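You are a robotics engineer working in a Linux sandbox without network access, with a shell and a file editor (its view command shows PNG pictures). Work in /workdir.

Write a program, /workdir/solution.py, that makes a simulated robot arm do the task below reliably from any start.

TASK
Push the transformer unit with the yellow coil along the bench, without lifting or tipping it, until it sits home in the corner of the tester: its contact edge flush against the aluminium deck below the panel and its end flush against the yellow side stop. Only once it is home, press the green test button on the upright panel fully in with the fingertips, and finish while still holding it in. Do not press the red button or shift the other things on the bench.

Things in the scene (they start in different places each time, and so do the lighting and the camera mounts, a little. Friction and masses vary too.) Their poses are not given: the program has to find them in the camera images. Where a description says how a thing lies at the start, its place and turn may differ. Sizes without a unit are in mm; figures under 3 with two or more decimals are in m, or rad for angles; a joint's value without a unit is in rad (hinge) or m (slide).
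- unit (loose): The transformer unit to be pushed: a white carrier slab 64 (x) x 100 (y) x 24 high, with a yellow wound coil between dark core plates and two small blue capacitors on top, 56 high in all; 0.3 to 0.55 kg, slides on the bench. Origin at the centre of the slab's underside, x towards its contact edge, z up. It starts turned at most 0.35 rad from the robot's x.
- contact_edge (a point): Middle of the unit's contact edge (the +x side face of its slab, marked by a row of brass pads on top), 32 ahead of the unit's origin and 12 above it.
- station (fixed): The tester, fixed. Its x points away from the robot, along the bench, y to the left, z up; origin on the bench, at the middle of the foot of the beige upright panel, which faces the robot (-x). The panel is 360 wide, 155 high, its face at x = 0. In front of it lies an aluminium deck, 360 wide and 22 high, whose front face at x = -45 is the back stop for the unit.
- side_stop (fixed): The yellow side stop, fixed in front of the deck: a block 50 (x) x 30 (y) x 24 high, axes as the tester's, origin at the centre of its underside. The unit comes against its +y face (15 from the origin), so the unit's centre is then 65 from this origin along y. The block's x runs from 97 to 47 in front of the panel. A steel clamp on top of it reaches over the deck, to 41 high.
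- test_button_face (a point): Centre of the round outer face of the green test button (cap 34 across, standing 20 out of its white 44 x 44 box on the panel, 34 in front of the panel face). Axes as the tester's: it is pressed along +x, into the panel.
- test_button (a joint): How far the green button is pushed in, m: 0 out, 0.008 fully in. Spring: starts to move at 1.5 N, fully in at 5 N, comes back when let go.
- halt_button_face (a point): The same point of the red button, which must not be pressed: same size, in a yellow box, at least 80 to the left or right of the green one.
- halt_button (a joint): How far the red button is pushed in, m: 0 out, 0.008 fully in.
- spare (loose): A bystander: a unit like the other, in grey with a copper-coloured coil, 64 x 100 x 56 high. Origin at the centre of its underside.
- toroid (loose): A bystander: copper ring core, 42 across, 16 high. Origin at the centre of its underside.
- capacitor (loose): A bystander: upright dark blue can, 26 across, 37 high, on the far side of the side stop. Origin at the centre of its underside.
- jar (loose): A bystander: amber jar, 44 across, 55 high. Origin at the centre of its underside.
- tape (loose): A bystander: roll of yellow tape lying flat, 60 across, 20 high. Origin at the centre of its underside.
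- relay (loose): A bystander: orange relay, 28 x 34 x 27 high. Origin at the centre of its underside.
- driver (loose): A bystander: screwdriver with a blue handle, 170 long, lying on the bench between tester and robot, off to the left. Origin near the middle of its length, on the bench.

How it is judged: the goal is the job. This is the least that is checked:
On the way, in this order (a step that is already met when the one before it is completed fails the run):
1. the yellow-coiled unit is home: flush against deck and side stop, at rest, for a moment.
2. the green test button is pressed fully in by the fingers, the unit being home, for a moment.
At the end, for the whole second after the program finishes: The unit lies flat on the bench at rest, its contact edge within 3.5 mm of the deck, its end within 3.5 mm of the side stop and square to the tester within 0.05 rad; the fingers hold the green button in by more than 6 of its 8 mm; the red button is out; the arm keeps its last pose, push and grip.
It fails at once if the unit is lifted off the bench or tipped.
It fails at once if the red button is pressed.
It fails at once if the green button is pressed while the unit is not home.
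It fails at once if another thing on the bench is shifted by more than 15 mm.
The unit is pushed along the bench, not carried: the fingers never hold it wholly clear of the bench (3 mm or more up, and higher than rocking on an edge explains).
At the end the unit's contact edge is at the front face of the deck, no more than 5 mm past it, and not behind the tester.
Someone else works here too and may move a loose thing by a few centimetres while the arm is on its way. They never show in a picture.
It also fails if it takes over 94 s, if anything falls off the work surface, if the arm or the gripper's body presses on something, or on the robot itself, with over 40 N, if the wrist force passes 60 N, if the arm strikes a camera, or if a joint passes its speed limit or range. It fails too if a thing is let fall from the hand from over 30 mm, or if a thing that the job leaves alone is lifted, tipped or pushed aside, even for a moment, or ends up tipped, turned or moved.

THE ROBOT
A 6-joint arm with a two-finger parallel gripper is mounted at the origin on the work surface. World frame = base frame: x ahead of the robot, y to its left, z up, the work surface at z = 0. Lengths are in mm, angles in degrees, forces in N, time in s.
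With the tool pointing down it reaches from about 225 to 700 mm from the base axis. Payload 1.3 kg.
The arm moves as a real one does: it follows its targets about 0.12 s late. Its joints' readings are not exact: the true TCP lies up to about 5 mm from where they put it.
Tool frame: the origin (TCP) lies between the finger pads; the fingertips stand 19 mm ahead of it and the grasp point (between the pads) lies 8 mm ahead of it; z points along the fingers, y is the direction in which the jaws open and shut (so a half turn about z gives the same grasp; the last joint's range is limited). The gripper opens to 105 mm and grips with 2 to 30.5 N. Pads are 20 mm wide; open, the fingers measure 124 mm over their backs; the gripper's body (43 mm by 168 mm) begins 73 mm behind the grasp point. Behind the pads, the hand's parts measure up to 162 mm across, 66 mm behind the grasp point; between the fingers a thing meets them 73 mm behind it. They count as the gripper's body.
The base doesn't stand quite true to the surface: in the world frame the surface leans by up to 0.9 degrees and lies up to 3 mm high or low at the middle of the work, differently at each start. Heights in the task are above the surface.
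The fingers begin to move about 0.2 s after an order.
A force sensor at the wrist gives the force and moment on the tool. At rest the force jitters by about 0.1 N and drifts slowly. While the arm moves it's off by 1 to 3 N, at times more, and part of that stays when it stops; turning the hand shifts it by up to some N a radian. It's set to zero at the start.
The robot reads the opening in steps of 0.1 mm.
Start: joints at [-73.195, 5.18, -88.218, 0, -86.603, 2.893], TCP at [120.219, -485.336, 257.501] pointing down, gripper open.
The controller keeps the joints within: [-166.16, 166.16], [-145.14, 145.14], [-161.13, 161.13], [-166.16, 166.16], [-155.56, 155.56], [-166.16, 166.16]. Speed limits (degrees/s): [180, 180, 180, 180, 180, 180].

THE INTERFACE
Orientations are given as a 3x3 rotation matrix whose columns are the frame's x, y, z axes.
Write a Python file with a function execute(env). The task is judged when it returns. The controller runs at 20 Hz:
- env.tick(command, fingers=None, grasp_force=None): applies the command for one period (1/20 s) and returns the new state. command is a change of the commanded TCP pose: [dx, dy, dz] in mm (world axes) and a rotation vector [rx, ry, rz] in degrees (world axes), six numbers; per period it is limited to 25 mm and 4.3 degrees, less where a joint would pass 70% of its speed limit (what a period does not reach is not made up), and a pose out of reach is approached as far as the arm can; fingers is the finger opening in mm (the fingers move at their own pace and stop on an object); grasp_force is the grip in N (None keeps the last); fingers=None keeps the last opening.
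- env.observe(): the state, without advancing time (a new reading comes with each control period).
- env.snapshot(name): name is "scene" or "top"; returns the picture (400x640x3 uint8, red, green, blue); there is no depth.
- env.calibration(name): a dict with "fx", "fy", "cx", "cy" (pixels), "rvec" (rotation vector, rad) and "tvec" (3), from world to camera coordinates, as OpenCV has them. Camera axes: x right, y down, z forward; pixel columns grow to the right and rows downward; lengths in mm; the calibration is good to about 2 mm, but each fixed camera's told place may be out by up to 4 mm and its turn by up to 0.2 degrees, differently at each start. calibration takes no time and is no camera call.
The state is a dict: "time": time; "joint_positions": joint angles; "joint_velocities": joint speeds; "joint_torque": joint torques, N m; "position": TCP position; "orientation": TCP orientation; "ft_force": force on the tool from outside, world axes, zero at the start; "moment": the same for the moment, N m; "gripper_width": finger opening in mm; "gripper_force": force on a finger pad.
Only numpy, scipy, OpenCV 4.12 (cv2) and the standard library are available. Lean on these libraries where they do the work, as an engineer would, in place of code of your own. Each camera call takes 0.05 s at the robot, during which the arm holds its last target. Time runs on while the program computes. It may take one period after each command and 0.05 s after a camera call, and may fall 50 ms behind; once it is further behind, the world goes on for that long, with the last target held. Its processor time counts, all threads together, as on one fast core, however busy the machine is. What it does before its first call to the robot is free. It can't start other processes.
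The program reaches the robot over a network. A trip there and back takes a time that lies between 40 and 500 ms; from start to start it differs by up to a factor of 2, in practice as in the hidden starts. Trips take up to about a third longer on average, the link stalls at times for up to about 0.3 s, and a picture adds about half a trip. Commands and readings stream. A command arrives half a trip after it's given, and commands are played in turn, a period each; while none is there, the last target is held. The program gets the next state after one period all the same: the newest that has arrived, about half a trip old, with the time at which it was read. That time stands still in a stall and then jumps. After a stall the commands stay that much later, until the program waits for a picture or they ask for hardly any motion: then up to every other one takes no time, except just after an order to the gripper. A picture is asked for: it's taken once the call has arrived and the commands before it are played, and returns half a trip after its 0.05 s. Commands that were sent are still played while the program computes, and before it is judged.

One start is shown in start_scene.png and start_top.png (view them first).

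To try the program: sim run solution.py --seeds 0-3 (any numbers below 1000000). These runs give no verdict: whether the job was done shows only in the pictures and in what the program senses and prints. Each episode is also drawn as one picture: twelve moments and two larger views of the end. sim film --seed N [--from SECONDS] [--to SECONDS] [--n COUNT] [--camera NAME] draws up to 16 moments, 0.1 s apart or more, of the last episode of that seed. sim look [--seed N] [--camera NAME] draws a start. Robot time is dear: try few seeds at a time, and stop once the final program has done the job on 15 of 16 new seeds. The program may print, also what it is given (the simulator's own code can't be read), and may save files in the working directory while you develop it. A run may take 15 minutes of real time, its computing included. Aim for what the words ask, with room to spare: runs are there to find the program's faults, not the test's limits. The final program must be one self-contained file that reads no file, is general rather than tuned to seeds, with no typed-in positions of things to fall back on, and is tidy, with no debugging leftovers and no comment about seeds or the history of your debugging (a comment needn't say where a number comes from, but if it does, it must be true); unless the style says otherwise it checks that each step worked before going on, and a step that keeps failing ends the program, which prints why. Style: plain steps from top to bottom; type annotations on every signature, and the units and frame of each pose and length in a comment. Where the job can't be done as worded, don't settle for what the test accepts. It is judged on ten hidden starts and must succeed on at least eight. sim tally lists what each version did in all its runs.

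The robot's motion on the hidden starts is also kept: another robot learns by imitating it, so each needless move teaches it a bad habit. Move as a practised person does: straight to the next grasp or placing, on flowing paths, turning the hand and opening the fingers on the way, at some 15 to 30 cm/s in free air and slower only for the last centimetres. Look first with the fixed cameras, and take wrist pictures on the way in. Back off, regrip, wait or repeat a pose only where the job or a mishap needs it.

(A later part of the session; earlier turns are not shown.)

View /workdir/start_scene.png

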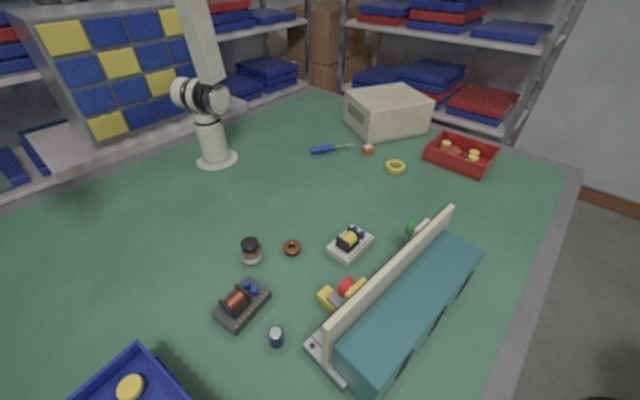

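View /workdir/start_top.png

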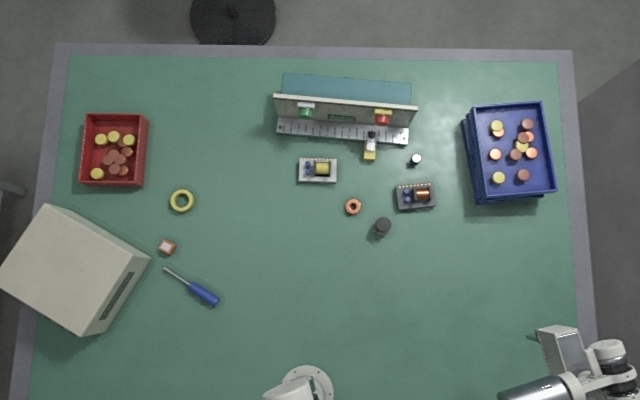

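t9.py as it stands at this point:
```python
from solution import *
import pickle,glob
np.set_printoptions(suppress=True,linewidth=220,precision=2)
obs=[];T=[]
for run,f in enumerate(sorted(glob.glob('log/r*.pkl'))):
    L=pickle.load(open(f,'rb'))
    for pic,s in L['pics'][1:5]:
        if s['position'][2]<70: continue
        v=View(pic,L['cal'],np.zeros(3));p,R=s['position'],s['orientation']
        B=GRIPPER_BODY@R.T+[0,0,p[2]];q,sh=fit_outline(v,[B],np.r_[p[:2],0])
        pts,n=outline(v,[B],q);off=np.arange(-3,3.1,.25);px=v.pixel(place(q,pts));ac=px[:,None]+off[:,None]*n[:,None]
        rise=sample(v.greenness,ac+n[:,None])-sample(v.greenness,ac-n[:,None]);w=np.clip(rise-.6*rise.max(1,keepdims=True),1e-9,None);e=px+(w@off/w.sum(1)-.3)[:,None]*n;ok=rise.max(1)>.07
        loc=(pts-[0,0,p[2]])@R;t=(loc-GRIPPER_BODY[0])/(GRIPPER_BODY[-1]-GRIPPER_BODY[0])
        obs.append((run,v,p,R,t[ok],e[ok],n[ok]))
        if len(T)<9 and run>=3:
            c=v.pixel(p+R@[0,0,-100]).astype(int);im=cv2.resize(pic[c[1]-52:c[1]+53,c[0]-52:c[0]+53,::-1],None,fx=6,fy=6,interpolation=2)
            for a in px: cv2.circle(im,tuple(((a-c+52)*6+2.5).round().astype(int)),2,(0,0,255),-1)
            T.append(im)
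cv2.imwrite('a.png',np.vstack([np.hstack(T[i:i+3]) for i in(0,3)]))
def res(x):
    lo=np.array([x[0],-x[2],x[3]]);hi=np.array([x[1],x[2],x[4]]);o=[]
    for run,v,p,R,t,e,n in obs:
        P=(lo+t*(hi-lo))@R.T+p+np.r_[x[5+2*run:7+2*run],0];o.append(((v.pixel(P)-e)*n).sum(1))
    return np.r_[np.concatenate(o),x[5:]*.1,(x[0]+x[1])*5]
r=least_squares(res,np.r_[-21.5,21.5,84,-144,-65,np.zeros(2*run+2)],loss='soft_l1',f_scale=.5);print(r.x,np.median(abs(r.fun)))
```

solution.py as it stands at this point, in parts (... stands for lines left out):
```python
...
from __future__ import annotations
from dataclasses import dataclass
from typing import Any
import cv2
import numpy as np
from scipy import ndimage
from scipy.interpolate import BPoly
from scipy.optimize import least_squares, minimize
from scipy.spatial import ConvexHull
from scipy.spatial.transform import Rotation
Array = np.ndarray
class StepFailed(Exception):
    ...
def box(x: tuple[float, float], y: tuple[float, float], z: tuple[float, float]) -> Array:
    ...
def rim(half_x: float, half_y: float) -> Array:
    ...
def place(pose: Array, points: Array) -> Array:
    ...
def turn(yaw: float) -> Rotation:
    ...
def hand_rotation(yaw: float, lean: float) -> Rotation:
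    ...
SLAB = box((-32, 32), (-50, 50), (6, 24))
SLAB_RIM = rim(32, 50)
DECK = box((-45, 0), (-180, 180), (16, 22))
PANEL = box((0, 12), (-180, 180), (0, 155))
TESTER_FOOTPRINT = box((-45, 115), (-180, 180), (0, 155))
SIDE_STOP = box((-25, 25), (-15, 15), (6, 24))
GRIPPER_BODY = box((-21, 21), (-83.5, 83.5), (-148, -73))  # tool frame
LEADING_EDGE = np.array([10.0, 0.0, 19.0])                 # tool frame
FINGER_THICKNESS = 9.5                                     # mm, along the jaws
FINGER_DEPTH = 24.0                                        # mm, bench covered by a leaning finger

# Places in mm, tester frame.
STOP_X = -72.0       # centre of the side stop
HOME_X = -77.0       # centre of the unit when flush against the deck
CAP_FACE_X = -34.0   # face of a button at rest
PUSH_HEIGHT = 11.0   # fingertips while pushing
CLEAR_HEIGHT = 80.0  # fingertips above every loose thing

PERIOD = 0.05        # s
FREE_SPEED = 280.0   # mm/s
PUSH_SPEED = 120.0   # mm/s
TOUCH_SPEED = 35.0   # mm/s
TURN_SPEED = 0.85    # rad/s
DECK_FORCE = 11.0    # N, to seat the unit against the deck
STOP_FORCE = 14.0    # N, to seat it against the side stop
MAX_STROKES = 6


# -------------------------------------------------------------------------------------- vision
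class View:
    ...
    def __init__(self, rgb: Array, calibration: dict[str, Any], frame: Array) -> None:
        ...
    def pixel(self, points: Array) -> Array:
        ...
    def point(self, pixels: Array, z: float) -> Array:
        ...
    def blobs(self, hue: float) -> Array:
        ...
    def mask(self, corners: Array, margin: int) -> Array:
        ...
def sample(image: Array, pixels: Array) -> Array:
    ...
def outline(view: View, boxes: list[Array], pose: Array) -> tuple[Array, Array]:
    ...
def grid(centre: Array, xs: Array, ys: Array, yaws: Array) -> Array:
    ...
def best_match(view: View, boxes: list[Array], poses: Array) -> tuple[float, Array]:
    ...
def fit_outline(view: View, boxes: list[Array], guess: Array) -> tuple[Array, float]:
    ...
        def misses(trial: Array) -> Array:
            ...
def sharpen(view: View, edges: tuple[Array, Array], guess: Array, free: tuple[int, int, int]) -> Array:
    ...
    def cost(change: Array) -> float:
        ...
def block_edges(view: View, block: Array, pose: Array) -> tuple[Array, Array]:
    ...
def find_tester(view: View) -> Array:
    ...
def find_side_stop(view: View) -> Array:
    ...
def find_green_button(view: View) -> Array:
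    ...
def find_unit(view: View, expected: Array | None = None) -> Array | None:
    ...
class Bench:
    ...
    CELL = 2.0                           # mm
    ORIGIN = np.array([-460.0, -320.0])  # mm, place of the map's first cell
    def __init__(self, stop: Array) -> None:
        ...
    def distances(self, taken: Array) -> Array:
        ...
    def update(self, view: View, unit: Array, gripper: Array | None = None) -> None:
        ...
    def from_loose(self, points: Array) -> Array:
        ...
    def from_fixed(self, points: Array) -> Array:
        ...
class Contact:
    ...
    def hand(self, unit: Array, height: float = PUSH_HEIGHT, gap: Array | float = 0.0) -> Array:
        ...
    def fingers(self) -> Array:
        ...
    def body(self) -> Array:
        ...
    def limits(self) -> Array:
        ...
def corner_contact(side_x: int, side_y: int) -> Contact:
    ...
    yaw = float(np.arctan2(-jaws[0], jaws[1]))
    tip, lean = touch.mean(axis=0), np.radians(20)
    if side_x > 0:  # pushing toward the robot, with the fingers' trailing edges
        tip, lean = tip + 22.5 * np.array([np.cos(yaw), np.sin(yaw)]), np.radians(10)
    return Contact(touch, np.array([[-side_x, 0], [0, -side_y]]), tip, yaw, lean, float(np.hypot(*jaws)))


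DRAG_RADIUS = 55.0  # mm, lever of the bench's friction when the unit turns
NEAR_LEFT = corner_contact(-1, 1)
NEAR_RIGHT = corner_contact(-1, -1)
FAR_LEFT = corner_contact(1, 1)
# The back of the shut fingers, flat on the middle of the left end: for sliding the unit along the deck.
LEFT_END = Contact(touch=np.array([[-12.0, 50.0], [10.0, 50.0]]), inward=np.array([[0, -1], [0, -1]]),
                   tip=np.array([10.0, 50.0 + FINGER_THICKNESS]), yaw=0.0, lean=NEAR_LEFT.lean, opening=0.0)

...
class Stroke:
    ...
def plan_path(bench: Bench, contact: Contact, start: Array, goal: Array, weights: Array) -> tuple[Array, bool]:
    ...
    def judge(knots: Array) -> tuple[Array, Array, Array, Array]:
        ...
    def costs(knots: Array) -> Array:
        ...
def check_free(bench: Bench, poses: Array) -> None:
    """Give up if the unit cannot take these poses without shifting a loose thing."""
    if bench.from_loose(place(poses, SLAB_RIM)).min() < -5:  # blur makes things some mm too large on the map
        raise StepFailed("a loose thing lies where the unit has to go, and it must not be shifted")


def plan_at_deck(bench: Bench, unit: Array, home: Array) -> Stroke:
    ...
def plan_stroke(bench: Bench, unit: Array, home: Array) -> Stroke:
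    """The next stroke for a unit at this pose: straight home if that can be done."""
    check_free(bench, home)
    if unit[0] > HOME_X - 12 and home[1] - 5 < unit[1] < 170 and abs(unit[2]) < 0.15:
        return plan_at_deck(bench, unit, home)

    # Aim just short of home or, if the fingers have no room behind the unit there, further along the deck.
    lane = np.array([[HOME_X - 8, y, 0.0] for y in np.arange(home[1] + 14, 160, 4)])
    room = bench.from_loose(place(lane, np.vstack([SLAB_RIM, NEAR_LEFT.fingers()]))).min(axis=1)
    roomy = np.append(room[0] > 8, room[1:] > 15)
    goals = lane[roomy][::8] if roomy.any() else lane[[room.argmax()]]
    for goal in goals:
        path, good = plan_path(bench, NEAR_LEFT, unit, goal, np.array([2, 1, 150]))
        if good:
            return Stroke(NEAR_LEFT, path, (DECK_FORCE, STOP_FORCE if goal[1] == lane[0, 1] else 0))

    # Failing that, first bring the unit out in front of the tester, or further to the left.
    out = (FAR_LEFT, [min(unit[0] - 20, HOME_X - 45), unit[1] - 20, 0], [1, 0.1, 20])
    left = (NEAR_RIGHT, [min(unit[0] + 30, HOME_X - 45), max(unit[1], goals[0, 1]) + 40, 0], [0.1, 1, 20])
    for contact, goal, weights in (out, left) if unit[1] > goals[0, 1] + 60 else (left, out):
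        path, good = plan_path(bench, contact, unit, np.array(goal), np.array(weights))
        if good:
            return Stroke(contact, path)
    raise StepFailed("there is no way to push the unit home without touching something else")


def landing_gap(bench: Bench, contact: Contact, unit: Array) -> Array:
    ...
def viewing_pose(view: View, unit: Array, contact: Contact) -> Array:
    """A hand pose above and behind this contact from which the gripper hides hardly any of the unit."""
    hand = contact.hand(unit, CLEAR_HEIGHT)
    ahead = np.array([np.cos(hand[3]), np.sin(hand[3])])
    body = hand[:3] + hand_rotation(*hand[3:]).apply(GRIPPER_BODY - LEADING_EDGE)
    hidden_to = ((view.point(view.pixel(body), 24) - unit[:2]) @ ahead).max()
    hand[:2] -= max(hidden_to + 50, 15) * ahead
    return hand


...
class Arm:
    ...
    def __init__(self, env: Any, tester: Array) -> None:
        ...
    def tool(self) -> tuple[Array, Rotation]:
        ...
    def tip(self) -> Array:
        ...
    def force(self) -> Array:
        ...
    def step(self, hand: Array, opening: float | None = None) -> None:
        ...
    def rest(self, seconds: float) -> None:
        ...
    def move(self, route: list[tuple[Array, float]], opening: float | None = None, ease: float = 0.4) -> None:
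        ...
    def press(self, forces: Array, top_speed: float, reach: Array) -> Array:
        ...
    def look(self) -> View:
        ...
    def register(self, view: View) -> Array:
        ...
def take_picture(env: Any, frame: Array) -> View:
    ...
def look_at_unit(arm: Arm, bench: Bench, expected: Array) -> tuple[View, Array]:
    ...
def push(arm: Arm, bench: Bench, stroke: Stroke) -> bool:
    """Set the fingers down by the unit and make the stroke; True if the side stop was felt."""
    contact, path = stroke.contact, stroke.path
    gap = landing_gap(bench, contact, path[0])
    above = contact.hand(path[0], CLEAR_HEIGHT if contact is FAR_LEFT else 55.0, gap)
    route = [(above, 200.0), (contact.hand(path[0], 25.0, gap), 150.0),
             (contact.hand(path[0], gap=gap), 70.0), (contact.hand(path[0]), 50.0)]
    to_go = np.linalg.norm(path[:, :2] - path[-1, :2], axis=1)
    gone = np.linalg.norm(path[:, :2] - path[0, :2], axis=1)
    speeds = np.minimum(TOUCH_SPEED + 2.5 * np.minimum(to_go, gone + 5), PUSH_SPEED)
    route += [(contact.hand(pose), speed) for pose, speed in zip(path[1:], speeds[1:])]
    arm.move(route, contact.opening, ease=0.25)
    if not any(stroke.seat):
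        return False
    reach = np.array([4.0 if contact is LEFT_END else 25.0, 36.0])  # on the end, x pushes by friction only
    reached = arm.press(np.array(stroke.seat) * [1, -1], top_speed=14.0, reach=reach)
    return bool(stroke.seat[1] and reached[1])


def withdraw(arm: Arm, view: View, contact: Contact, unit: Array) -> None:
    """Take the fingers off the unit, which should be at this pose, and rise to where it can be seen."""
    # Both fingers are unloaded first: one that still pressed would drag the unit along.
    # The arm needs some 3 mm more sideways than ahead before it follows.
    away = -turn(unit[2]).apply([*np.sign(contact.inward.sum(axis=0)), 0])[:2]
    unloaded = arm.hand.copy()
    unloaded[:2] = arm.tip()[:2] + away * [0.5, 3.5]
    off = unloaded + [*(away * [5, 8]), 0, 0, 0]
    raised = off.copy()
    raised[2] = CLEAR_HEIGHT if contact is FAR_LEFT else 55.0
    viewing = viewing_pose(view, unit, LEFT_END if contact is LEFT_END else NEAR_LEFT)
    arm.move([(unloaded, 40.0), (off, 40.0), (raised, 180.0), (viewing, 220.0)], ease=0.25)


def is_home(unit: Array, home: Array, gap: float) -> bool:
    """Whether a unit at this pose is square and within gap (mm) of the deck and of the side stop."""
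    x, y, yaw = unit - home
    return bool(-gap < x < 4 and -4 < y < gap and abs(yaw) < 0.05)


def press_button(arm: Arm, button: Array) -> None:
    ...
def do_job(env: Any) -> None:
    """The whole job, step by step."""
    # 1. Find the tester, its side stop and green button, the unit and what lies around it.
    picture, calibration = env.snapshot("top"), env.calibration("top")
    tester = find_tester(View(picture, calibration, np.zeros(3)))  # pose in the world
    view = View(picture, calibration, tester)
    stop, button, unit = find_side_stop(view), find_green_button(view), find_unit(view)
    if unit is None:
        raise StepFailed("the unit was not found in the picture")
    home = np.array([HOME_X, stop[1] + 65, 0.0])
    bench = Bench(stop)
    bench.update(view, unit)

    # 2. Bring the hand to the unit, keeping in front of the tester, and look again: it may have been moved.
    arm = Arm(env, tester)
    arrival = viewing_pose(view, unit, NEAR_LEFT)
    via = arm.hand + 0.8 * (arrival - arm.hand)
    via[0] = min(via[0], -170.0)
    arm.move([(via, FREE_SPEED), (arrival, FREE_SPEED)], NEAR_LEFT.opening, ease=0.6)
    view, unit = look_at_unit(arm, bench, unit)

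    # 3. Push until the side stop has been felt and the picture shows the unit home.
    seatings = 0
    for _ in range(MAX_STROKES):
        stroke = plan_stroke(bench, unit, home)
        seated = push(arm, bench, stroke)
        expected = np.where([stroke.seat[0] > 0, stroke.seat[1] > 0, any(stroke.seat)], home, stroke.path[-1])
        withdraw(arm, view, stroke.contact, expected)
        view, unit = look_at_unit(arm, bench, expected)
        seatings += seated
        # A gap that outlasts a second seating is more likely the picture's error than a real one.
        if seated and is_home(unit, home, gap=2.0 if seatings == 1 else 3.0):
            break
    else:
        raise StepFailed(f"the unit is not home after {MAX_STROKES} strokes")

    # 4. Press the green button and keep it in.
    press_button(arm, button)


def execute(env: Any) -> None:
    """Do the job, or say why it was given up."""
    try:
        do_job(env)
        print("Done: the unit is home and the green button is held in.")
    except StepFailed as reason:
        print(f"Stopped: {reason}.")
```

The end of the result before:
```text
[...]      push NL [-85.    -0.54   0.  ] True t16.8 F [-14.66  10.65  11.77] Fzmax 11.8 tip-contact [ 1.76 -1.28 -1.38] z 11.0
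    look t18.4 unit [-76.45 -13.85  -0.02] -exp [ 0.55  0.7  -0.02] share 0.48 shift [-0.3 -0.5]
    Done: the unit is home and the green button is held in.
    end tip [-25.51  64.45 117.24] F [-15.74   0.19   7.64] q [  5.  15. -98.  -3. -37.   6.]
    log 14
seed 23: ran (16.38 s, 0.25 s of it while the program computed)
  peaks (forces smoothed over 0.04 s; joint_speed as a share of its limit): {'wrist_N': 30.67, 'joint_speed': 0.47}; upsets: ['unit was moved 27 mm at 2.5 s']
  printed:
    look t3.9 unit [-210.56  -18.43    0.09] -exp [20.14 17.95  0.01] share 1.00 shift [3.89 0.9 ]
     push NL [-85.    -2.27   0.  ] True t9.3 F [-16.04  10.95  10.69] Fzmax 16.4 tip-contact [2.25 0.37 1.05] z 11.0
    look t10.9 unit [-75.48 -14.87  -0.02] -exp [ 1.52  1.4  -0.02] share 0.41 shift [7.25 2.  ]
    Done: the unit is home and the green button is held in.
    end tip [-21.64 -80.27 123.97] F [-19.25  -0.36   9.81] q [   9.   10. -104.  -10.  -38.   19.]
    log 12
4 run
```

```bash
cd /workdir; python3 - <<'E'
s=open('solution.py').read()
def rep(a,b,n=1):
    global s
    assert s.count(a)==n,a
    s=s.replace(a,b)
rep("DRAG_RADIUS = 55.0  # mm, lever of the bench's friction when the unit turns\n","")
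rep("FINGER_DEPTH = 24.0                                        # mm, bench covered by a leaning finger\n","FINGER_DEPTH = 24.0                                        # mm, bench covered by a leaning finger\nDRAG_RADIUS = 55.0                                         # mm, lever of the unit's friction as it turns\n")
rep("CLEAR_HEIGHT = 80.0  # fingertips above every loose thing","CLEAR_HEIGHT = 68.0  # fingertips just above every loose thing\nVIEW_HEIGHT = 80.0   # fingertips while a picture is taken")
rep("contact.hand(unit, CLEAR_HEIGHT)","contact.hand(unit, VIEW_HEIGHT)")
rep("CLEAR_HEIGHT if contact is FAR_LEFT else 55.0","CLEAR_HEIGHT",2)
rep(".min() < -5:  # blur makes things some mm too large on the map",".min() < -6.5:  # blur adds up to 5 mm round things on the map")
rep("""    x, y, yaw = unit - home
    return bool(-gap < x < 4 and -4 < y < gap and abs(yaw) < 0.05)""","""    x, y, yaw = unit - home - [0.9, 0.7, 0]  # less the picture's mean error for a seated unit
    return bool(-gap < x < 4 and -4 < y < gap and abs(yaw) < gap / 40)""")
rep("top_speed=14.0, reach=reach","top_speed=12.0, reach=reach")
rep("np.arange(home[1] + 14, 160, 4)","np.arange(home[1] + 13, 160, 4)")
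rep("""    press_button(arm, button)
""","""    press_button(arm, button)
    x, y, yaw = unit - home
    print(f"Done: the unit was seen home (off by x {x:.1f} mm, y {y:.1f} mm, yaw {yaw:.3f} rad) "
          f"and the green button is held in with {-arm.force()[0]:.0f} N.")
""")
rep("""        print("Done: the unit is home and the green button is held in.")\n""","")
rep('''    """Whether a unit at this pose is square and within gap (mm) of the deck and of the side stop."""''','''    """Whether a unit at this pose is square and within gap (mm) of the deck and of the side stop."""''')
open('solution.py','w').write(s)
E
cat > t17.py <<'E'
from solution import *
import pickle,glob
np.set_printoptions(suppress=True,precision=1)
for f in sorted(glob.glob('log/r*.pkl')):
    L=pickle.load(open(f,'rb'));V=[View(p,L['cal'],L['tester']) for p,_ in L['pics']];o=[]
    for hue in(18,52):
        for b in V[0].blobs(hue):
            p=V[0].point(b,16)
            if -400<p[0]<-100 and -200<p[1]<450 and np.linalg.norm(p-find_unit(V[0])[:2])>50:
                d=[min(np.linalg.norm(v.point(c,16)-p) for c in v.blobs(hue)) for v in V[1:]];o.append('%s:%.1f'%(p.round(),d[-1]))
    print(f,*o)
E
python3 t17.py; OMP_NUM_THREADS=1 python3 t6.py | grep -v "NL\["; sed -n '/^class Contact/,$p' solution.py
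```

```text
log/r001.pkl [-168.  -49.]:216.6 [-154.  435.]:0.3
log/r002.pkl [-206.  184.]:352.1 [-141.  267.]:3.0
log/r003.pkl [-147.  -57.]:1.6 [-165.  397.]:0.6 [-255.  371.]:0.2
log/r004.pkl [-204.  184.]:352.2 [-140.  267.]:2.2
log/r005.pkl [-146.  -57.]:11.5 [-164.  397.]:0.3 [-254.  371.]:0.4
log/r006.pkl [-167.  -49.]:216.2 [-152.  435.]:0.3
log/r007.pkl [-275.  433.]:0.2 [-269.   18.]:0.1 [-173.  422.]:0.1
log/r008.pkl [-198.   -6.]:3.2 [-269.  401.]:1.1
log/r009.pkl [-201.  -25.]:8.0 [-313.  433.]:0.4
log/r010.pkl [-194.  291.]:0.2 [-233.  223.]:270.6
log/r011.pkl [-173.  -20.]:208.1
log/r012.pkl [-227.  141.]:247.9 [-132.  238.]:9.2 [-140.  445.]:0.0
log/r013.pkl [-194.  291.]:0.4 [-233.  223.]:2.0
log/r014.pkl [-151.  391.]:0.5 [-257.  -68.]:0.2 [-223.  382.]:0.2
log/r015.pkl [-151.    7.]:184.0
22 0.96 stop -0.5 b [-84. 117.] u [-184.65  262.91    0.14] 1.00 0.19s a loose thing lies where the u
class Contact:
    """How the fingers stand against the slab. Places and yaw are in the unit's frame."""

    touch: Array    # (2, 2) mm, two points where the fingers touch
    inward: Array   # (2, 2), the slab's inward normals there
    tip: Array      # (x, y) mm, the hand's place
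    yaw: float
    lean: float
    opening: float  # mm

    def hand(self, unit: Array, height: float = PUSH_HEIGHT, gap: Array | float = 0.0) -> Array:
        """The hand pose for a unit at this pose, moved by gap (x, y in mm, unit's frame)."""
        return np.array([*place(unit, (self.tip + gap)[None])[0], height, unit[2] + self.yaw, self.lean])

    def fingers(self) -> Array:
        """Points (x, y in mm) round the bench that the fingers cover."""
        points = [(-depth * FINGER_DEPTH, side * (self.opening / 2 + thickness))
                  for depth in (0, 0.5, 1) for side in (-1, 1) for thickness in (0, FINGER_THICKNESS)]
        return place(np.append(self.tip, self.yaw), np.array(points))

    def body(self) -> Array:
        """Points (x, y in mm) below the corners of the gripper's body."""
        return hand_rotation(self.yaw, self.lean).apply(GRIPPER_BODY - LEADING_EDGE)[:, :2] + self.tip

    def limits(self) -> Array:
        """Normals n such that the unit follows a move m = (dx, dy, arc) of its own if all n.m <= 0."""
        friction = 0.5  # between finger and slab, on the safe side
        pushes = []
        for (x, y), (nx, ny) in zip(self.touch, self.inward):
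            for mu in (-friction, friction):
                fx, fy = nx - mu * ny, ny + mu * nx
                pushes.append([fx, fy, (x * fy - y * fx) / DRAG_RADIUS])
        faces = ConvexHull(np.vstack([pushes, np.zeros(3)])).equations
        return faces[np.abs(faces[:, 3]) < 1e-9, :3]


def corner_contact(side_x: int, side_y: int) -> Contact:
    """One finger on either face of a corner, each a little past the face's middle, so the push is stable."""
    touch = np.array([[32.0 * side_x, -10.0 * side_y], [-10.0 * side_x, 50.0 * side_y]])
    jaws = (touch[1] - touch[0]) * side_y
    yaw = float(np.arctan2(-jaws[0], jaws[1]))
    tip, lean = touch.mean(axis=0), np.radians(20)
    if side_x > 0:  # pushing toward the robot, with the fingers' trailing edges
        tip, lean = tip + 22.5 * np.array([np.cos(yaw), np.sin(yaw)]), np.radians(10)
    return Contact(touch, np.array([[-side_x, 0], [0, -side_y]]), tip, yaw, lean, float(np.hypot(*jaws)))


NEAR_LEFT = corner_contact(-1, 1)
NEAR_RIGHT = corner_contact(-1, -1)
FAR_LEFT = corner_contact(1, 1)
# The back of the shut fingers, flat on the middle of the left end: for sliding the unit along the deck.
LEFT_END = Contact(touch=np.array([[-12.0, 50.0], [10.0, 50.0]]), inward=np.array([[0, -1], [0, -1]]),
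                   tip=np.array([10.0, 50.0 + FINGER_THICKNESS]), yaw=0.0, lean=NEAR_LEFT.lean, opening=0.0)


@dataclass
class Stroke:
    """One push from touch to release."""

    contact: Contact
    path: Array                          # the unit's poses
    seat: tuple[float, float] = (0, 0)   # N to build up at the end against the deck and the side stop


def plan_path(bench: Bench, contact: Contact, start: Array, goal: Array, weights: Array) -> tuple[Array, bool]:
    """A smooth path of poses from start toward goal that these fingers can push, and whether it is good.

    weights: cost of missing the goal, per mm of x and y and per rad of yaw.
    """
    blend = BPoly(np.eye(5)[:, None], [0, 1])(np.linspace(0, 1, 25))
    low = np.vstack([SLAB_RIM, contact.fingers()])
    points, limits, scale = np.vstack([low, contact.body()]), contact.limits(), np.array([1, 1, DRAG_RADIUS])

    def judge(knots: Array) -> tuple[Array, Array, Array, Array]:
        path = blend @ np.vstack([start, knots.reshape(-1, 3) / scale])
        dx, dy, arc = (np.diff(path, axis=0) * scale).T
        cos, sin = np.cos(path[1:, 2]), np.sin(path[1:, 2])
        slip = np.column_stack([cos * dx + sin * dy, cos * dy - sin * dx, arc]) @ limits.T
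        swept = place(path[1:], points)
        return (path, np.clip(slip, 0, None), bench.from_loose(swept[:, :len(low)]).min(axis=1),
                bench.from_fixed(swept).min(axis=1))

    def costs(knots: Array) -> Array:
        path, slip, from_loose, from_fixed = judge(knots)
        return np.concatenate([4 * slip.ravel(), 0.5 * np.clip(15 - from_loose, 0, None),
                               np.clip(8 - from_fixed, 0, None), weights * (path[-1] - goal),
                               0.6 * np.diff(path * scale, 2, axis=0).ravel(),
                               0.03 * np.diff(path * scale, axis=0).ravel()])

    shares = np.array([[0.4, 0.15, 0.3], [0.8, 0.4, 0.7], [0.95, 0.7, 1], [1, 1, 1]])  # x first, then y
    guess = (start + shares * (goal - start)) * scale
    path, slip, from_loose, from_fixed = judge(least_squares(costs, guess.ravel(), ftol=1e-2, max_nfev=20).x)
    arrives = np.abs(weights * (path[-1] - goal))[:2].max() < 8
    keeps_clear = from_loose.min() > min(6, from_loose[0] - 1) and from_fixed.min() > min(3, from_fixed[0] - 1)
    return path, bool(arrives and keeps_clear and slip.max(axis=1).sum() < 4)


def check_free(bench: Bench, poses: Array) -> None:
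    """Give up if the unit cannot take these poses without shifting a loose thing."""
    if bench.from_loose(place(poses, SLAB_RIM)).min() < -6.5:  # blur adds up to 5 mm round things on the map
        raise StepFailed("a loose thing lies where the unit has to go, and it must not be shifted")


def plan_at_deck(bench: Bench, unit: Array, home: Array) -> Stroke:
    """The next stroke for a unit at this pose, which is already at the deck or nearly."""
    far = unit[1] > home[1] + 18
    room = bench.from_loose(place(np.array([unit, unit if far else home]), NEAR_LEFT.fingers())).min() > 5
    if room and not (far and unit[0] > HOME_X - 4):
        return Stroke(NEAR_LEFT, np.array([unit, unit * [1, 1, 0]]), (DECK_FORCE, 0 if far else STOP_FORCE))
    check_free(bench, np.linspace([HOME_X, unit[1], 0], home, 25))
    # The fingers bear a little toward the deck on the way, so that the unit keeps to it.
    path = np.linspace(unit * [1, 1, 0], [HOME_X + 4, min(unit[1], home[1] + 8), 0], 25)
    return Stroke(LEFT_END, path, (DECK_FORCE / 2, STOP_FORCE))


def plan_stroke(bench: Bench, unit: Array, home: Array) -> Stroke:
    """The next stroke for a unit at this pose: straight home if that can be done."""
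    check_free(bench, home)
    if unit[0] > HOME_X - 12 and home[1] - 5 < unit[1] < 170 and abs(unit[2]) < 0.15:
        return plan_at_deck(bench, unit, home)

    # Aim just short of home or, if the fingers have no room behind the unit there, further along the deck.
    lane = np.array([[HOME_X - 8, y, 0.0] for y in np.arange(home[1] + 13, 160, 4)])
    room = bench.from_loose(place(lane, np.vstack([SLAB_RIM, NEAR_LEFT.fingers()]))).min(axis=1)
    roomy = np.append(room[0] > 8, room[1:] > 15)
    goals = lane[roomy][::8] if roomy.any() else lane[[room.argmax()]]
    for goal in goals:
        path, good = plan_path(bench, NEAR_LEFT, unit, goal, np.array([2, 1, 150]))
        if good:
            return Stroke(NEAR_LEFT, path, (DECK_FORCE, STOP_FORCE if goal[1] == lane[0, 1] else 0))

    # Failing that, first bring the unit out in front of the tester, or further to the left.
    out = (FAR_LEFT, [min(unit[0] - 20, HOME_X - 45), unit[1] - 20, 0], [1, 0.1, 20])
    left = (NEAR_RIGHT, [min(unit[0] + 30, HOME_X - 45), max(unit[1], goals[0, 1]) + 40, 0], [0.1, 1, 20])
    for contact, goal, weights in (out, left) if unit[1] > goals[0, 1] + 60 else (left, out):
        path, good = plan_path(bench, contact, unit, np.array(goal), np.array(weights))
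        if good:
            return Stroke(contact, path)
    raise StepFailed("there is no way to push the unit home without touching something else")


def landing_gap(bench: Bench, contact: Contact, unit: Array) -> Array:
    """How far (x, y in mm, unit's frame) off the slab to set the fingers down, clear of loose things too."""
    sizes = np.arange(12.0, 3.0, -1.0)
    away = -np.sign(contact.inward.sum(axis=0))
    for size in sizes:
        if bench.from_loose(place(unit, contact.fingers() + size * away)).min() >= size:
            break
    return size * away


def viewing_pose(view: View, unit: Array, contact: Contact) -> Array:
    """A hand pose above and behind this contact from which the gripper hides hardly any of the unit."""
    hand = contact.hand(unit, VIEW_HEIGHT)
    ahead = np.array([np.cos(hand[3]), np.sin(hand[3])])
    body = hand[:3] + hand_rotation(*hand[3:]).apply(GRIPPER_BODY - LEADING_EDGE)
    hidden_to = ((view.point(view.pixel(body), 24) - unit[:2]) @ ahead).max()
    hand[:2] -= max(hidden_to + 50, 15) * ahead
    return hand


# ----------------------------------------------------------------------------------------- arm

class Arm:
    """Moves the hand in the tester's frame as the camera sees it."""

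    def __init__(self, env: Any, tester: Array) -> None:
        """tester: the tester's pose in the world."""
        self.env = env
        self.origin, self.axes = np.array([tester[0], tester[1], 0.0]), turn(tester[2])
        self.shift = np.zeros(3)  # mm, where the camera sees the hand less where the joints put it
        self.state = env.observe()
        self.fresh = True         # whether the last period brought a new reading
        self.target = np.array(self.state["position"]), Rotation.from_matrix(self.state["orientation"])  # world
        self.tare = np.zeros(3)   # N, world
        yaw, pitch, _ = self.tool()[1].as_euler("ZYX")
        self.hand = np.array([*self.tip(), yaw, -pitch])  # as commanded

    def tool(self) -> tuple[Array, Rotation]:
        """The measured place (mm) and rotation of the tool frame."""
        position = self.axes.inv().apply(self.state["position"] - self.origin) + self.shift
        return position, self.axes.inv() * Rotation.from_matrix(self.state["orientation"])

    def tip(self) -> Array:
        """The measured place (x, y, z in mm) of the fingertips' leading edges."""
        position, rotation = self.tool()
        return position + rotation.apply(LEADING_EDGE)

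    def force(self) -> Array:
        """The force (N) on the hand since the sensor was last tared."""
        return self.axes.inv().apply(self.state["ft_force"] - self.tare)

    def step(self, hand: Array, opening: float | None = None) -> None:
        """Command a hand pose, and perhaps an opening (mm), for one period."""
        rotation = self.axes * hand_rotation(*hand[3:])
        position = self.origin + self.axes.apply(hand[:3] - self.shift) - rotation.apply(LEADING_EDGE)
        command = np.append(position - self.target[0], (rotation * self.target[1].inv()).as_rotvec(degrees=True))
        state = self.env.tick(command, fingers=opening, grasp_force=None if opening is None else 30.0)
        self.fresh = state["time"] > self.state["time"]
        self.state, self.hand, self.target = state, hand.copy(), (position, rotation)

    def rest(self, seconds: float) -> None:
        """Hold the commanded pose."""
        for _ in range(round(seconds / PERIOD)):
            self.step(self.hand)

    def move(self, route: list[tuple[Array, float]], opening: float | None = None, ease: float = 0.4) -> None:
        """Flow through (hand pose, speed in mm/s on the way there), rounding corners over ease seconds.

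        The fingers take the opening (mm) once they are off the bench, and ride up if they rub on it.
        """
        poses = np.array([self.hand] + [pose for pose, _ in route])
        legs = np.diff(poses, axis=0)
        durations = np.maximum(np.linalg.norm(legs[:, :3], axis=1) / [speed for _, speed in route],
                               np.linalg.norm(legs[:, 3:], axis=1) / TURN_SPEED)
        times = np.append(0, np.cumsum(durations + 1e-6))
        clock = np.arange(-ease / 2, times[-1] + ease / 2 + PERIOD, PERIOD)
        track = np.column_stack([np.interp(clock, times, axis) for axis in poses.T])
        window = np.hanning(round(ease / PERIOD) + 3)
        relief = 0.0  # mm
        for hand in ndimage.convolve1d(track, window / window.sum(), axis=0, mode="nearest"):
            if hand[2] < PUSH_HEIGHT + 5 and self.fresh and self.force()[2] > 4:
                relief = min(relief + 0.3, 8.0)
            hand[2] = max(hand[2], PUSH_HEIGHT + relief)
            self.step(hand, opening if hand[2] > 40 else None)
            if np.linalg.norm(self.force()) > 35:
                raise StepFailed("the hand ran into something")

    def press(self, forces: Array, top_speed: float, reach: Array) -> Array:
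        """Feed the hand along x and y toward these signed forces (N); says on which axes it got there.

        The feed (mm/s) slows as the force grows. An axis with no force stays put, and none travels
        further than its reach (mm).
        """
        start, wanted = self.hand[:2].copy(), np.abs(forces)
        for _ in range(round(6 / PERIOD)):
            felt = -self.force()[:2] * np.sign(forces)
            reached = felt >= 0.75 * wanted
            if (reached | (np.abs(self.hand[:2] - start) > reach - 0.1)).all():
                break
            speeds = top_speed * np.clip(1 - felt / np.maximum(wanted, 1), -0.3, 1) * self.fresh
            hand = self.hand.copy()
            hand[:2] = np.clip(hand[:2] + np.sign(forces) * speeds * PERIOD, start - reach, start + reach)
            self.step(hand)
        return reached

    def look(self) -> View:
        """Take a picture with the hand at rest and free, and tare the force sensor."""
        self.rest(0.1)
        view = take_picture(self.env, np.append(self.origin[:2], self.axes.as_rotvec()[2]))
        self.state = self.env.observe()
        self.tare = np.array(self.state["ft_force"])
        return view

    def register(self, view: View) -> Array:
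        """Correct the hand's place by where the picture shows the gripper; returns its corners (mm)."""
        position, rotation = self.tool()
        body = rotation.apply(GRIPPER_BODY) + [0, 0, position[2]]
        guess = np.append(position[:2], 0)
        pose, share = fit_outline(view, [body], guess)
        if share > 0.4:
            self.shift[:2] += pose[:2] - guess[:2]
            self.hand[:2] += pose[:2] - guess[:2]
        return place(pose, body)


def take_picture(env: Any, frame: Array) -> View:
    """A view from the top camera in the frame at this pose (world)."""
    return View(env.snapshot("top"), env.calibration("top"), frame)


# --------------------------------------------------------------------------------------- steps

def look_at_unit(arm: Arm, bench: Bench, expected: Array) -> tuple[View, Array]:
    """See where the unit, the hand and the loose things now are; returns the view and the unit's pose."""
    for _ in range(3):
        view = arm.look()
        unit = find_unit(view, expected)
        if unit is not None:
            bench.update(view, unit, arm.register(view))
            return view, unit
        arm.move([(arm.hand + [-35, 20, 0, 0, 0], FREE_SPEED)])
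    raise StepFailed("the unit is no longer to be seen")


def push(arm: Arm, bench: Bench, stroke: Stroke) -> bool:
    """Set the fingers down by the unit and make the stroke; True if the side stop was felt."""
    contact, path = stroke.contact, stroke.path
    gap = landing_gap(bench, contact, path[0])
    above = contact.hand(path[0], CLEAR_HEIGHT, gap)
    route = [(above, 200.0), (contact.hand(path[0], 25.0, gap), 150.0),
             (contact.hand(path[0], gap=gap), 70.0), (contact.hand(path[0]), 50.0)]
    to_go = np.linalg.norm(path[:, :2] - path[-1, :2], axis=1)
    gone = np.linalg.norm(path[:, :2] - path[0, :2], axis=1)
    speeds = np.minimum(TOUCH_SPEED + 2.5 * np.minimum(to_go, gone + 5), PUSH_SPEED)
    route += [(contact.hand(pose), speed) for pose, speed in zip(path[1:], speeds[1:])]
    arm.move(route, contact.opening, ease=0.25)
    if not any(stroke.seat):
        return False
    reach = np.array([4.0 if contact is LEFT_END else 25.0, 36.0])  # on the end, x pushes by friction only
    reached = arm.press(np.array(stroke.seat) * [1, -1], top_speed=12.0, reach=reach)
    return bool(stroke.seat[1] and reached[1])


def withdraw(arm: Arm, view: View, contact: Contact, unit: Array) -> None:
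    """Take the fingers off the unit, which should be at this pose, and rise to where it can be seen."""
    # Both fingers are unloaded first: one that still pressed would drag the unit along.
    # The arm needs some 3 mm more sideways than ahead before it follows.
    away = -turn(unit[2]).apply([*np.sign(contact.inward.sum(axis=0)), 0])[:2]
    unloaded = arm.hand.copy()
    unloaded[:2] = arm.tip()[:2] + away * [0.5, 3.5]
    off = unloaded + [*(away * [5, 8]), 0, 0, 0]
    raised = off.copy()
    raised[2] = CLEAR_HEIGHT
    viewing = viewing_pose(view, unit, LEFT_END if contact is LEFT_END else NEAR_LEFT)
    arm.move([(unloaded, 40.0), (off, 40.0), (raised, 180.0), (viewing, 220.0)], ease=0.25)


def is_home(unit: Array, home: Array, gap: float) -> bool:
    """Whether a unit at this pose is square and within gap (mm) of the deck and of the side stop."""
    x, y, yaw = unit - home - [0.9, 0.7, 0]  # less the picture's mean error for a seated unit
    return bool(-gap < x < 4 and -4 < y < gap and abs(yaw) < gap / 40)


def press_button(arm: Arm, button: Array) -> None:
    """Press the button whose face is at (x, y, z) fully in with the shut fingertips, and keep it in."""
    face = np.array([*button, 0.0, np.radians(30)])
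    arm.move([(face - [45, 0, 0, 0, 0], 220.0), (face - [3, 0, 0, 0, 0], 90.0)], opening=0.0)
    arm.tare = np.array(arm.state["ft_force"])
    for _ in range(3):
        if not arm.press(np.array([11.0, 0.0]), top_speed=13.0, reach=np.array([30.0, 0.0]))[0]:
            raise StepFailed("the fingers did not meet the green button")
        arm.rest(0.5)
        depth = arm.tip()[0] - CAP_FACE_X
        if not 2 < depth < 19:
            raise StepFailed(f"the fingers stopped {depth:.0f} mm past the button's face, not on its end stop")
        if -arm.force()[0] > 8:  # it is fully in at 5 N
            return
    raise StepFailed("the push on the green button does not hold")


def do_job(env: Any) -> None:
    """The whole job, step by step."""
    # 1. Find the tester, its side stop and green button, the unit and what lies around it.
    picture, calibration = env.snapshot("top"), env.calibration("top")
    tester = find_tester(View(picture, calibration, np.zeros(3)))  # pose in the world
    view = View(picture, calibration, tester)
    stop, button, unit = find_side_stop(view), find_green_button(view), find_unit(view)
    if unit is None:
        raise StepFailed("the unit was not found in the picture")
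    home = np.array([HOME_X, stop[1] + 65, 0.0])
    bench = Bench(stop)
    bench.update(view, unit)

    # 2. Bring the hand to the unit, keeping in front of the tester, and look again: it may have been moved.
    arm = Arm(env, tester)
    arrival = viewing_pose(view, unit, NEAR_LEFT)
    via = arm.hand + 0.8 * (arrival - arm.hand)
    via[0] = min(via[0], -170.0)
    arm.move([(via, FREE_SPEED), (arrival, FREE_SPEED)], NEAR_LEFT.opening, ease=0.6)
    view, unit = look_at_unit(arm, bench, unit)

    # 3. Push until the side stop has been felt and the picture shows the unit home.
    seatings = 0
    for _ in range(MAX_STROKES):
        stroke = plan_stroke(bench, unit, home)
        seated = push(arm, bench, stroke)
        expected = np.where([stroke.seat[0] > 0, stroke.seat[1] > 0, any(stroke.seat)], home, stroke.path[-1])
        withdraw(arm, view, stroke.contact, expected)
        view, unit = look_at_unit(arm, bench, expected)
        seatings += seated
        # A gap that outlasts a second seating is more likely the picture's error than a real one.
        if seated and is_home(unit, home, gap=2.0 if seatings == 1 else 3.0):
            break
    else:
        raise StepFailed(f"the unit is not home after {MAX_STROKES} strokes")

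    # 4. Press the green button and keep it in.
    press_button(arm, button)
    x, y, yaw = unit - home
    print(f"Done: the unit was seen home (off by x {x:.1f} mm, y {y:.1f} mm, yaw {yaw:.3f} rad) "
          f"and the green button is held in with {-arm.force()[0]:.0f} N.")


def execute(env: Any) -> None:
    """Do the job, or say why it was given up."""
    try:
        do_job(env)
    except StepFailed as reason:
        print(f"Stopped: {reason}.")
```

```bash
cd /workdir; cat > t18.py <<'E'
from solution import *
import pickle,glob,collections
np.set_printoptions(suppress=True,precision=2)
rng=np.random.default_rng(0);C=collections.Counter()
names={id(NEAR_LEFT):'NL',id(NEAR_RIGHT):'NR',id(FAR_LEFT):'FL',id(LEFT_END):'END'}
for k,f in enumerate(sorted(glob.glob('data/*.pkl'))):
    if k==22: continue
    d=pickle.load(open(f,'rb'));s=find_tester(View(d['top'][0],d['cal_top'],np.zeros(3)));v=View(d['top'][0],d['cal_top'],s);st=find_side_stop(v);u0=find_unit(v);B=Bench(st);B.update(v,u0);home=np.array([-77,st[1]+65,0])
    for t in range(14):
        a=rng.uniform(0,6.28);u=u0+np.r_[rng.uniform(15,38)*np.array([np.cos(a),np.sin(a)]),rng.normal(0,.15)];us=u
        if min(B.from_fixed(place(u,SLAB_RIM)).min(),B.from_loose(place(u,SLAB_RIM)).min())<8: continue
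        seq=[];note=''
        try:
            for i in range(6):
                S=plan_stroke(B,u,home);c=S.contact;seq.append(names[id(c)]);g=landing_gap(B,c,u)
                fl=B.from_loose(place(u,c.fingers()+g)).min();ff=B.from_fixed(place(u,c.fingers()+g)).min()
                b=np.vstack([place(S.path,c.body()).reshape(-1,2),place(u,c.body()+g)]);bp=np.maximum(np.maximum(-b[:,0]-np.where(abs(b[:,1])<130,34,0),abs(b[:,1])-180),b[:,0]-115).min()
                if fl<2 or ff<2 or bp<8: note+=' [%s finger-loose %.0f finger-fixed %.0f body %.0f]'%(seq[-1],fl,ff,bp)
                u=np.where([S.seat[0]>0,S.seat[1]>0,any(S.seat)],home,S.path[-1])+rng.normal(0,[1,2,.02])-[1,2,.02]
                if S.seat[1]:break
            else: note+=' LOOP'
        except StepFailed as e: note+=' FAIL '+str(e)[:20]
        C[' '.join(seq)+(' FAIL' if 'FAIL' in note else '')]+=1
        if note: print(k,us,'home',home[1].round(),seq,note)
print(C)
E
OMP_NUM_THREADS=1 OPENBLAS_NUM_THREADS=1 python3 t18.py
```

```text
2 [-236.63  266.65    0.16] home -23.0 ['NL', 'END']  [NL finger-loose -1 finger-fixed 240 body 31]
11 [-199.39  383.87    0.29] home -10.0 ['NL', 'END']  [NL finger-loose -8 finger-fixed 259 body 65]
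11 [-201.35  383.56    0.21] home -10.0 ['NL', 'END']  [NL finger-loose -10 finger-fixed 264 body 65]
13 [-178.45  303.72    0.28] home -65.0 ['NL', 'END']  [NL finger-loose -1 finger-fixed 195 body 31]
14 [ 87.34 244.53  -0.11] home -37.0 ['FL', 'NL', 'END']  [FL finger-loose 182 finger-fixed 56 body -7]
14 [102.8  244.59  -0.22] home -37.0 ['FL', 'NL', 'END']  [FL finger-loose 187 finger-fixed 58 body 1]
14 [ 72.06 255.81   0.03] home -37.0 ['FL', 'NL', 'END']  [FL finger-loose 170 finger-fixed 71 body 7]
17 [-267.26  237.11    0.32] home -74.0 ['NL']  [NL finger-loose -1 finger-fixed 255 body 31]
20 [-249.26  225.16   -0.09] home -6.0 ['NL']  [NL finger-loose -1 finger-fixed 212 body 31]
30 [-37.97 253.08   0.7 ] home -15.0 []  FAIL there is no way to p
35 [-171.98  241.3     0.07] home -75.0 ['NL', 'END']  [NL finger-loose 0 finger-fixed 169 body 31]
38 [ 41.45 254.28   0.61] home -20.0 []  FAIL there is no way to p
38 [  4.23 246.96   0.22] home -20.0 ['FL', 'NL', 'END']  [FL finger-loose 165 finger-fixed 70 body 5]
Counter({'NL': 367, 'NL END': 99, 'FL NL END': 49, 'NR NL': 20, 'FL NL': 15, ' FAIL': 2})
```

```bash
cd /workdir; python3 - <<'E'
s=open('solution.py').read()
def rep(a,b,n=1):
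    global s
    assert s.count(a)==n,a
    s=s.replace(a,b)
rep("""    return path, bool(arrives and keeps_clear and slip.max(axis=1).sum() < 4)""","""    can_land = (bench.from_loose(place(start, contact.fingers())).min() > 1
                and bench.from_fixed(place(start, points)).min() > -3)
    return path, bool(can_land and keeps_clear and arrives and slip.max(axis=1).sum() < 4)""")
rep("first bring the unit out in front of the tester, or further to the left.","first bring the unit out in front of the tester, further to the left, or ahead.")
rep("""    for contact, goal, weights in (out, left) if unit[1] > goals[0, 1] + 60 else (left, out):""","""    ahead = (NEAR_RIGHT, [unit[0] + 50, unit[1], 0], [1, 0.1, 5])
    for contact, goal, weights in (out, ahead) if unit[1] > goals[0, 1] + 60 else (left, out):""")
rep("""        view = take_picture(self.env, np.append(self.origin[:2], self.axes.as_rotvec()[2]))
""","""        view = View(self.env.snapshot("top"), self.env.calibration("top"), self.tester)
""")
rep('''def take_picture(env: Any, frame: Array) -> View:
    """A view from the top camera in the frame at this pose (world)."""
    return View(env.snapshot("top"), env.calibration("top"), frame)


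''','')
rep("        self.env = env\n","        self.env, self.tester = env, tester\n")
rep("""    yaw: float
    lean: float
""","""    yaw: float      # rad
    lean: float     # rad
""")
rep("""    sizes = np.arange(12.0, 3.0, -1.0)
""","")
rep("for size in sizes:","for size in range(12, 3, -1):")
rep("fingertips just above every loose thing","fingertips just above every loose thing")
rep("TURN_SPEED = 0.85    #","TURN_SPEED = 0.85    #")
open('solution.py','w').write(s)
E
OMP_NUM_THREADS=1 OPENBLAS_NUM_THREADS=1 python3 t18.py; OMP_NUM_THREADS=1 python3 t6.py | grep -v "NL\["; sed -n 1,100p solution.py; awk 'length>115' solution.py
```

```text
2 [-236.63  266.65    0.16] home -23.0 ['NL', 'END']  [NL finger-loose -1 finger-fixed 240 body 31]
11 [-199.39  383.87    0.29] home -10.0 []  FAIL there is no way to p
11 [-201.35  383.56    0.21] home -10.0 []  FAIL there is no way to p
14 [ 87.34 244.53  -0.11] home -37.0 []  FAIL there is no way to p
14 [102.8  244.59  -0.22] home -37.0 ['FL', 'NL', 'END']  [FL finger-loose 187 finger-fixed 58 body 1]
14 [ 72.06 255.81   0.03] home -37.0 ['FL', 'NL', 'END']  [FL finger-loose 170 finger-fixed 71 body 7]
17 [-267.26  237.11    0.32] home -74.0 ['NL']  [NL finger-loose -1 finger-fixed 255 body 31]
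20 [-249.26  225.16   -0.09] home -6.0 ['NL']  [NL finger-loose -1 finger-fixed 212 body 31]
30 [-37.97 253.08   0.7 ] home -15.0 []  FAIL there is no way to p
35 [-171.98  241.3     0.07] home -75.0 ['NL', 'END']  [NL finger-loose 0 finger-fixed 169 body 31]
38 [ 41.45 254.28   0.61] home -20.0 []  FAIL there is no way to p
38 [  4.23 246.96   0.22] home -20.0 ['FL', 'NL', 'END']  [FL finger-loose 165 finger-fixed 70 body 5]
Counter({'NL': 367, 'NL END': 99, 'FL NL END': 49, 'NR NL': 20, 'FL NL': 15, ' FAIL': 5})
22 0.96 stop -0.5 b [-84. 117.] u [-184.65  262.91    0.14] 1.00 0.22s a loose thing lies where the u
"""Push the transformer unit home into the tester's corner, then hold the green button in.

The unit is never gripped. The open fingers stand on either side of one corner of its slab, which
lets them push and steer it along a planned path; the last millimetres are done by feel. Where one
stroke cannot do it (the unit lies beside the tester, say), another corner is used first.

Lengths are in mm, angles in rad, forces in N, times in s. Once the tester is found, everything is
in the tester's frame (x into the panel, y to the left, z up from the bench) unless noted.
  pose:      (x, y, yaw) of a thing lying on the bench.
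  hand pose: (x, y, z, yaw, lean); x, y, z is the point midway between the fingertips' leading
             edges, and lean tilts the hand back from upright so that the fingertips point forward.
"""
from __future__ import annotations

from dataclasses import dataclass
from typing import Any

import cv2
import numpy as np
from scipy import ndimage
from scipy.interpolate import BPoly
from scipy.optimize import least_squares, minimize
from scipy.spatial import ConvexHull
from scipy.spatial.transform import Rotation

Array = np.ndarray


class StepFailed(Exception):
    """A step could not be done; the message says why."""


# ------------------------------------------------------------------------------------ geometry

def box(x: tuple[float, float], y: tuple[float, float], z: tuple[float, float]) -> Array:
    """The eight corners of a box with the given extents (mm, its own frame)."""
    return np.array([[a, b, c] for a in x for b in y for c in z], float)


def rim(half_x: float, half_y: float) -> Array:
    """Points (x, y) all round a rectangle (mm, about its centre)."""
    along = np.linspace(-1, 1, 9)
    return np.array([p for t in along for s in (-1, 1) for p in ((s, t), (t, s))]) * [half_x, half_y]


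def place(pose: Array, points: Array) -> Array:
    """Points (n, 2 or 3) of a thing's own frame in the frame of its pose, or of each of many poses."""
    x, y, yaw = (pose[..., i, None] for i in range(3))
    placed = np.empty(pose.shape[:-1] + points.shape)
    placed[..., 0] = x + np.cos(yaw) * points[:, 0] - np.sin(yaw) * points[:, 1]
    placed[..., 1] = y + np.sin(yaw) * points[:, 0] + np.cos(yaw) * points[:, 1]
    placed[..., 2:] = points[:, 2:]
    return placed


def turn(yaw: float) -> Rotation:
    """Rotation about the vertical."""
    return Rotation.from_rotvec([0, 0, yaw])


def hand_rotation(yaw: float, lean: float) -> Rotation:
    """Tool frame of a hand with this yaw and lean."""
    return Rotation.from_euler("ZYX", [yaw, -lean, np.pi])


# Shapes in mm, each in its own frame. The lower parts of the slab's and the deck's side faces take
# on the bench's colour, so their outlines in a picture begin above the bench.
SLAB = box((-32, 32), (-50, 50), (6, 24))
SLAB_RIM = rim(32, 50)
DECK = box((-45, 0), (-180, 180), (16, 22))
PANEL = box((0, 12), (-180, 180), (0, 155))
TESTER_FOOTPRINT = box((-45, 115), (-180, 180), (0, 155))
SIDE_STOP = box((-25, 25), (-15, 15), (6, 24))
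GRIPPER_BODY = box((-21, 21), (-83.5, 83.5), (-148, -73))  # tool frame
LEADING_EDGE = np.array([10.0, 0.0, 19.0])                 # tool frame
FINGER_THICKNESS = 9.5                                     # mm, along the jaws
FINGER_DEPTH = 24.0                                        # mm, bench covered by a leaning finger
DRAG_RADIUS = 55.0                                         # mm, lever of the unit's friction as it turns

# Places in mm, tester frame.
STOP_X = -72.0       # centre of the side stop
HOME_X = -77.0       # centre of the unit when flush against the deck
CAP_FACE_X = -34.0   # face of a button at rest
PUSH_HEIGHT = 11.0   # fingertips while pushing
CLEAR_HEIGHT = 68.0  # fingertips just above every loose thing
VIEW_HEIGHT = 80.0   # fingertips while a picture is taken

PERIOD = 0.05        # s
FREE_SPEED = 280.0   # mm/s
PUSH_SPEED = 120.0   # mm/s
TOUCH_SPEED = 35.0   # mm/s
TURN_SPEED = 0.85    # rad/s
DECK_FORCE = 11.0    # N, to seat the unit against the deck
STOP_FORCE = 14.0    # N, to seat it against the side stop
MAX_STROKES = 6


# -------------------------------------------------------------------------------------- vision

class View:
```

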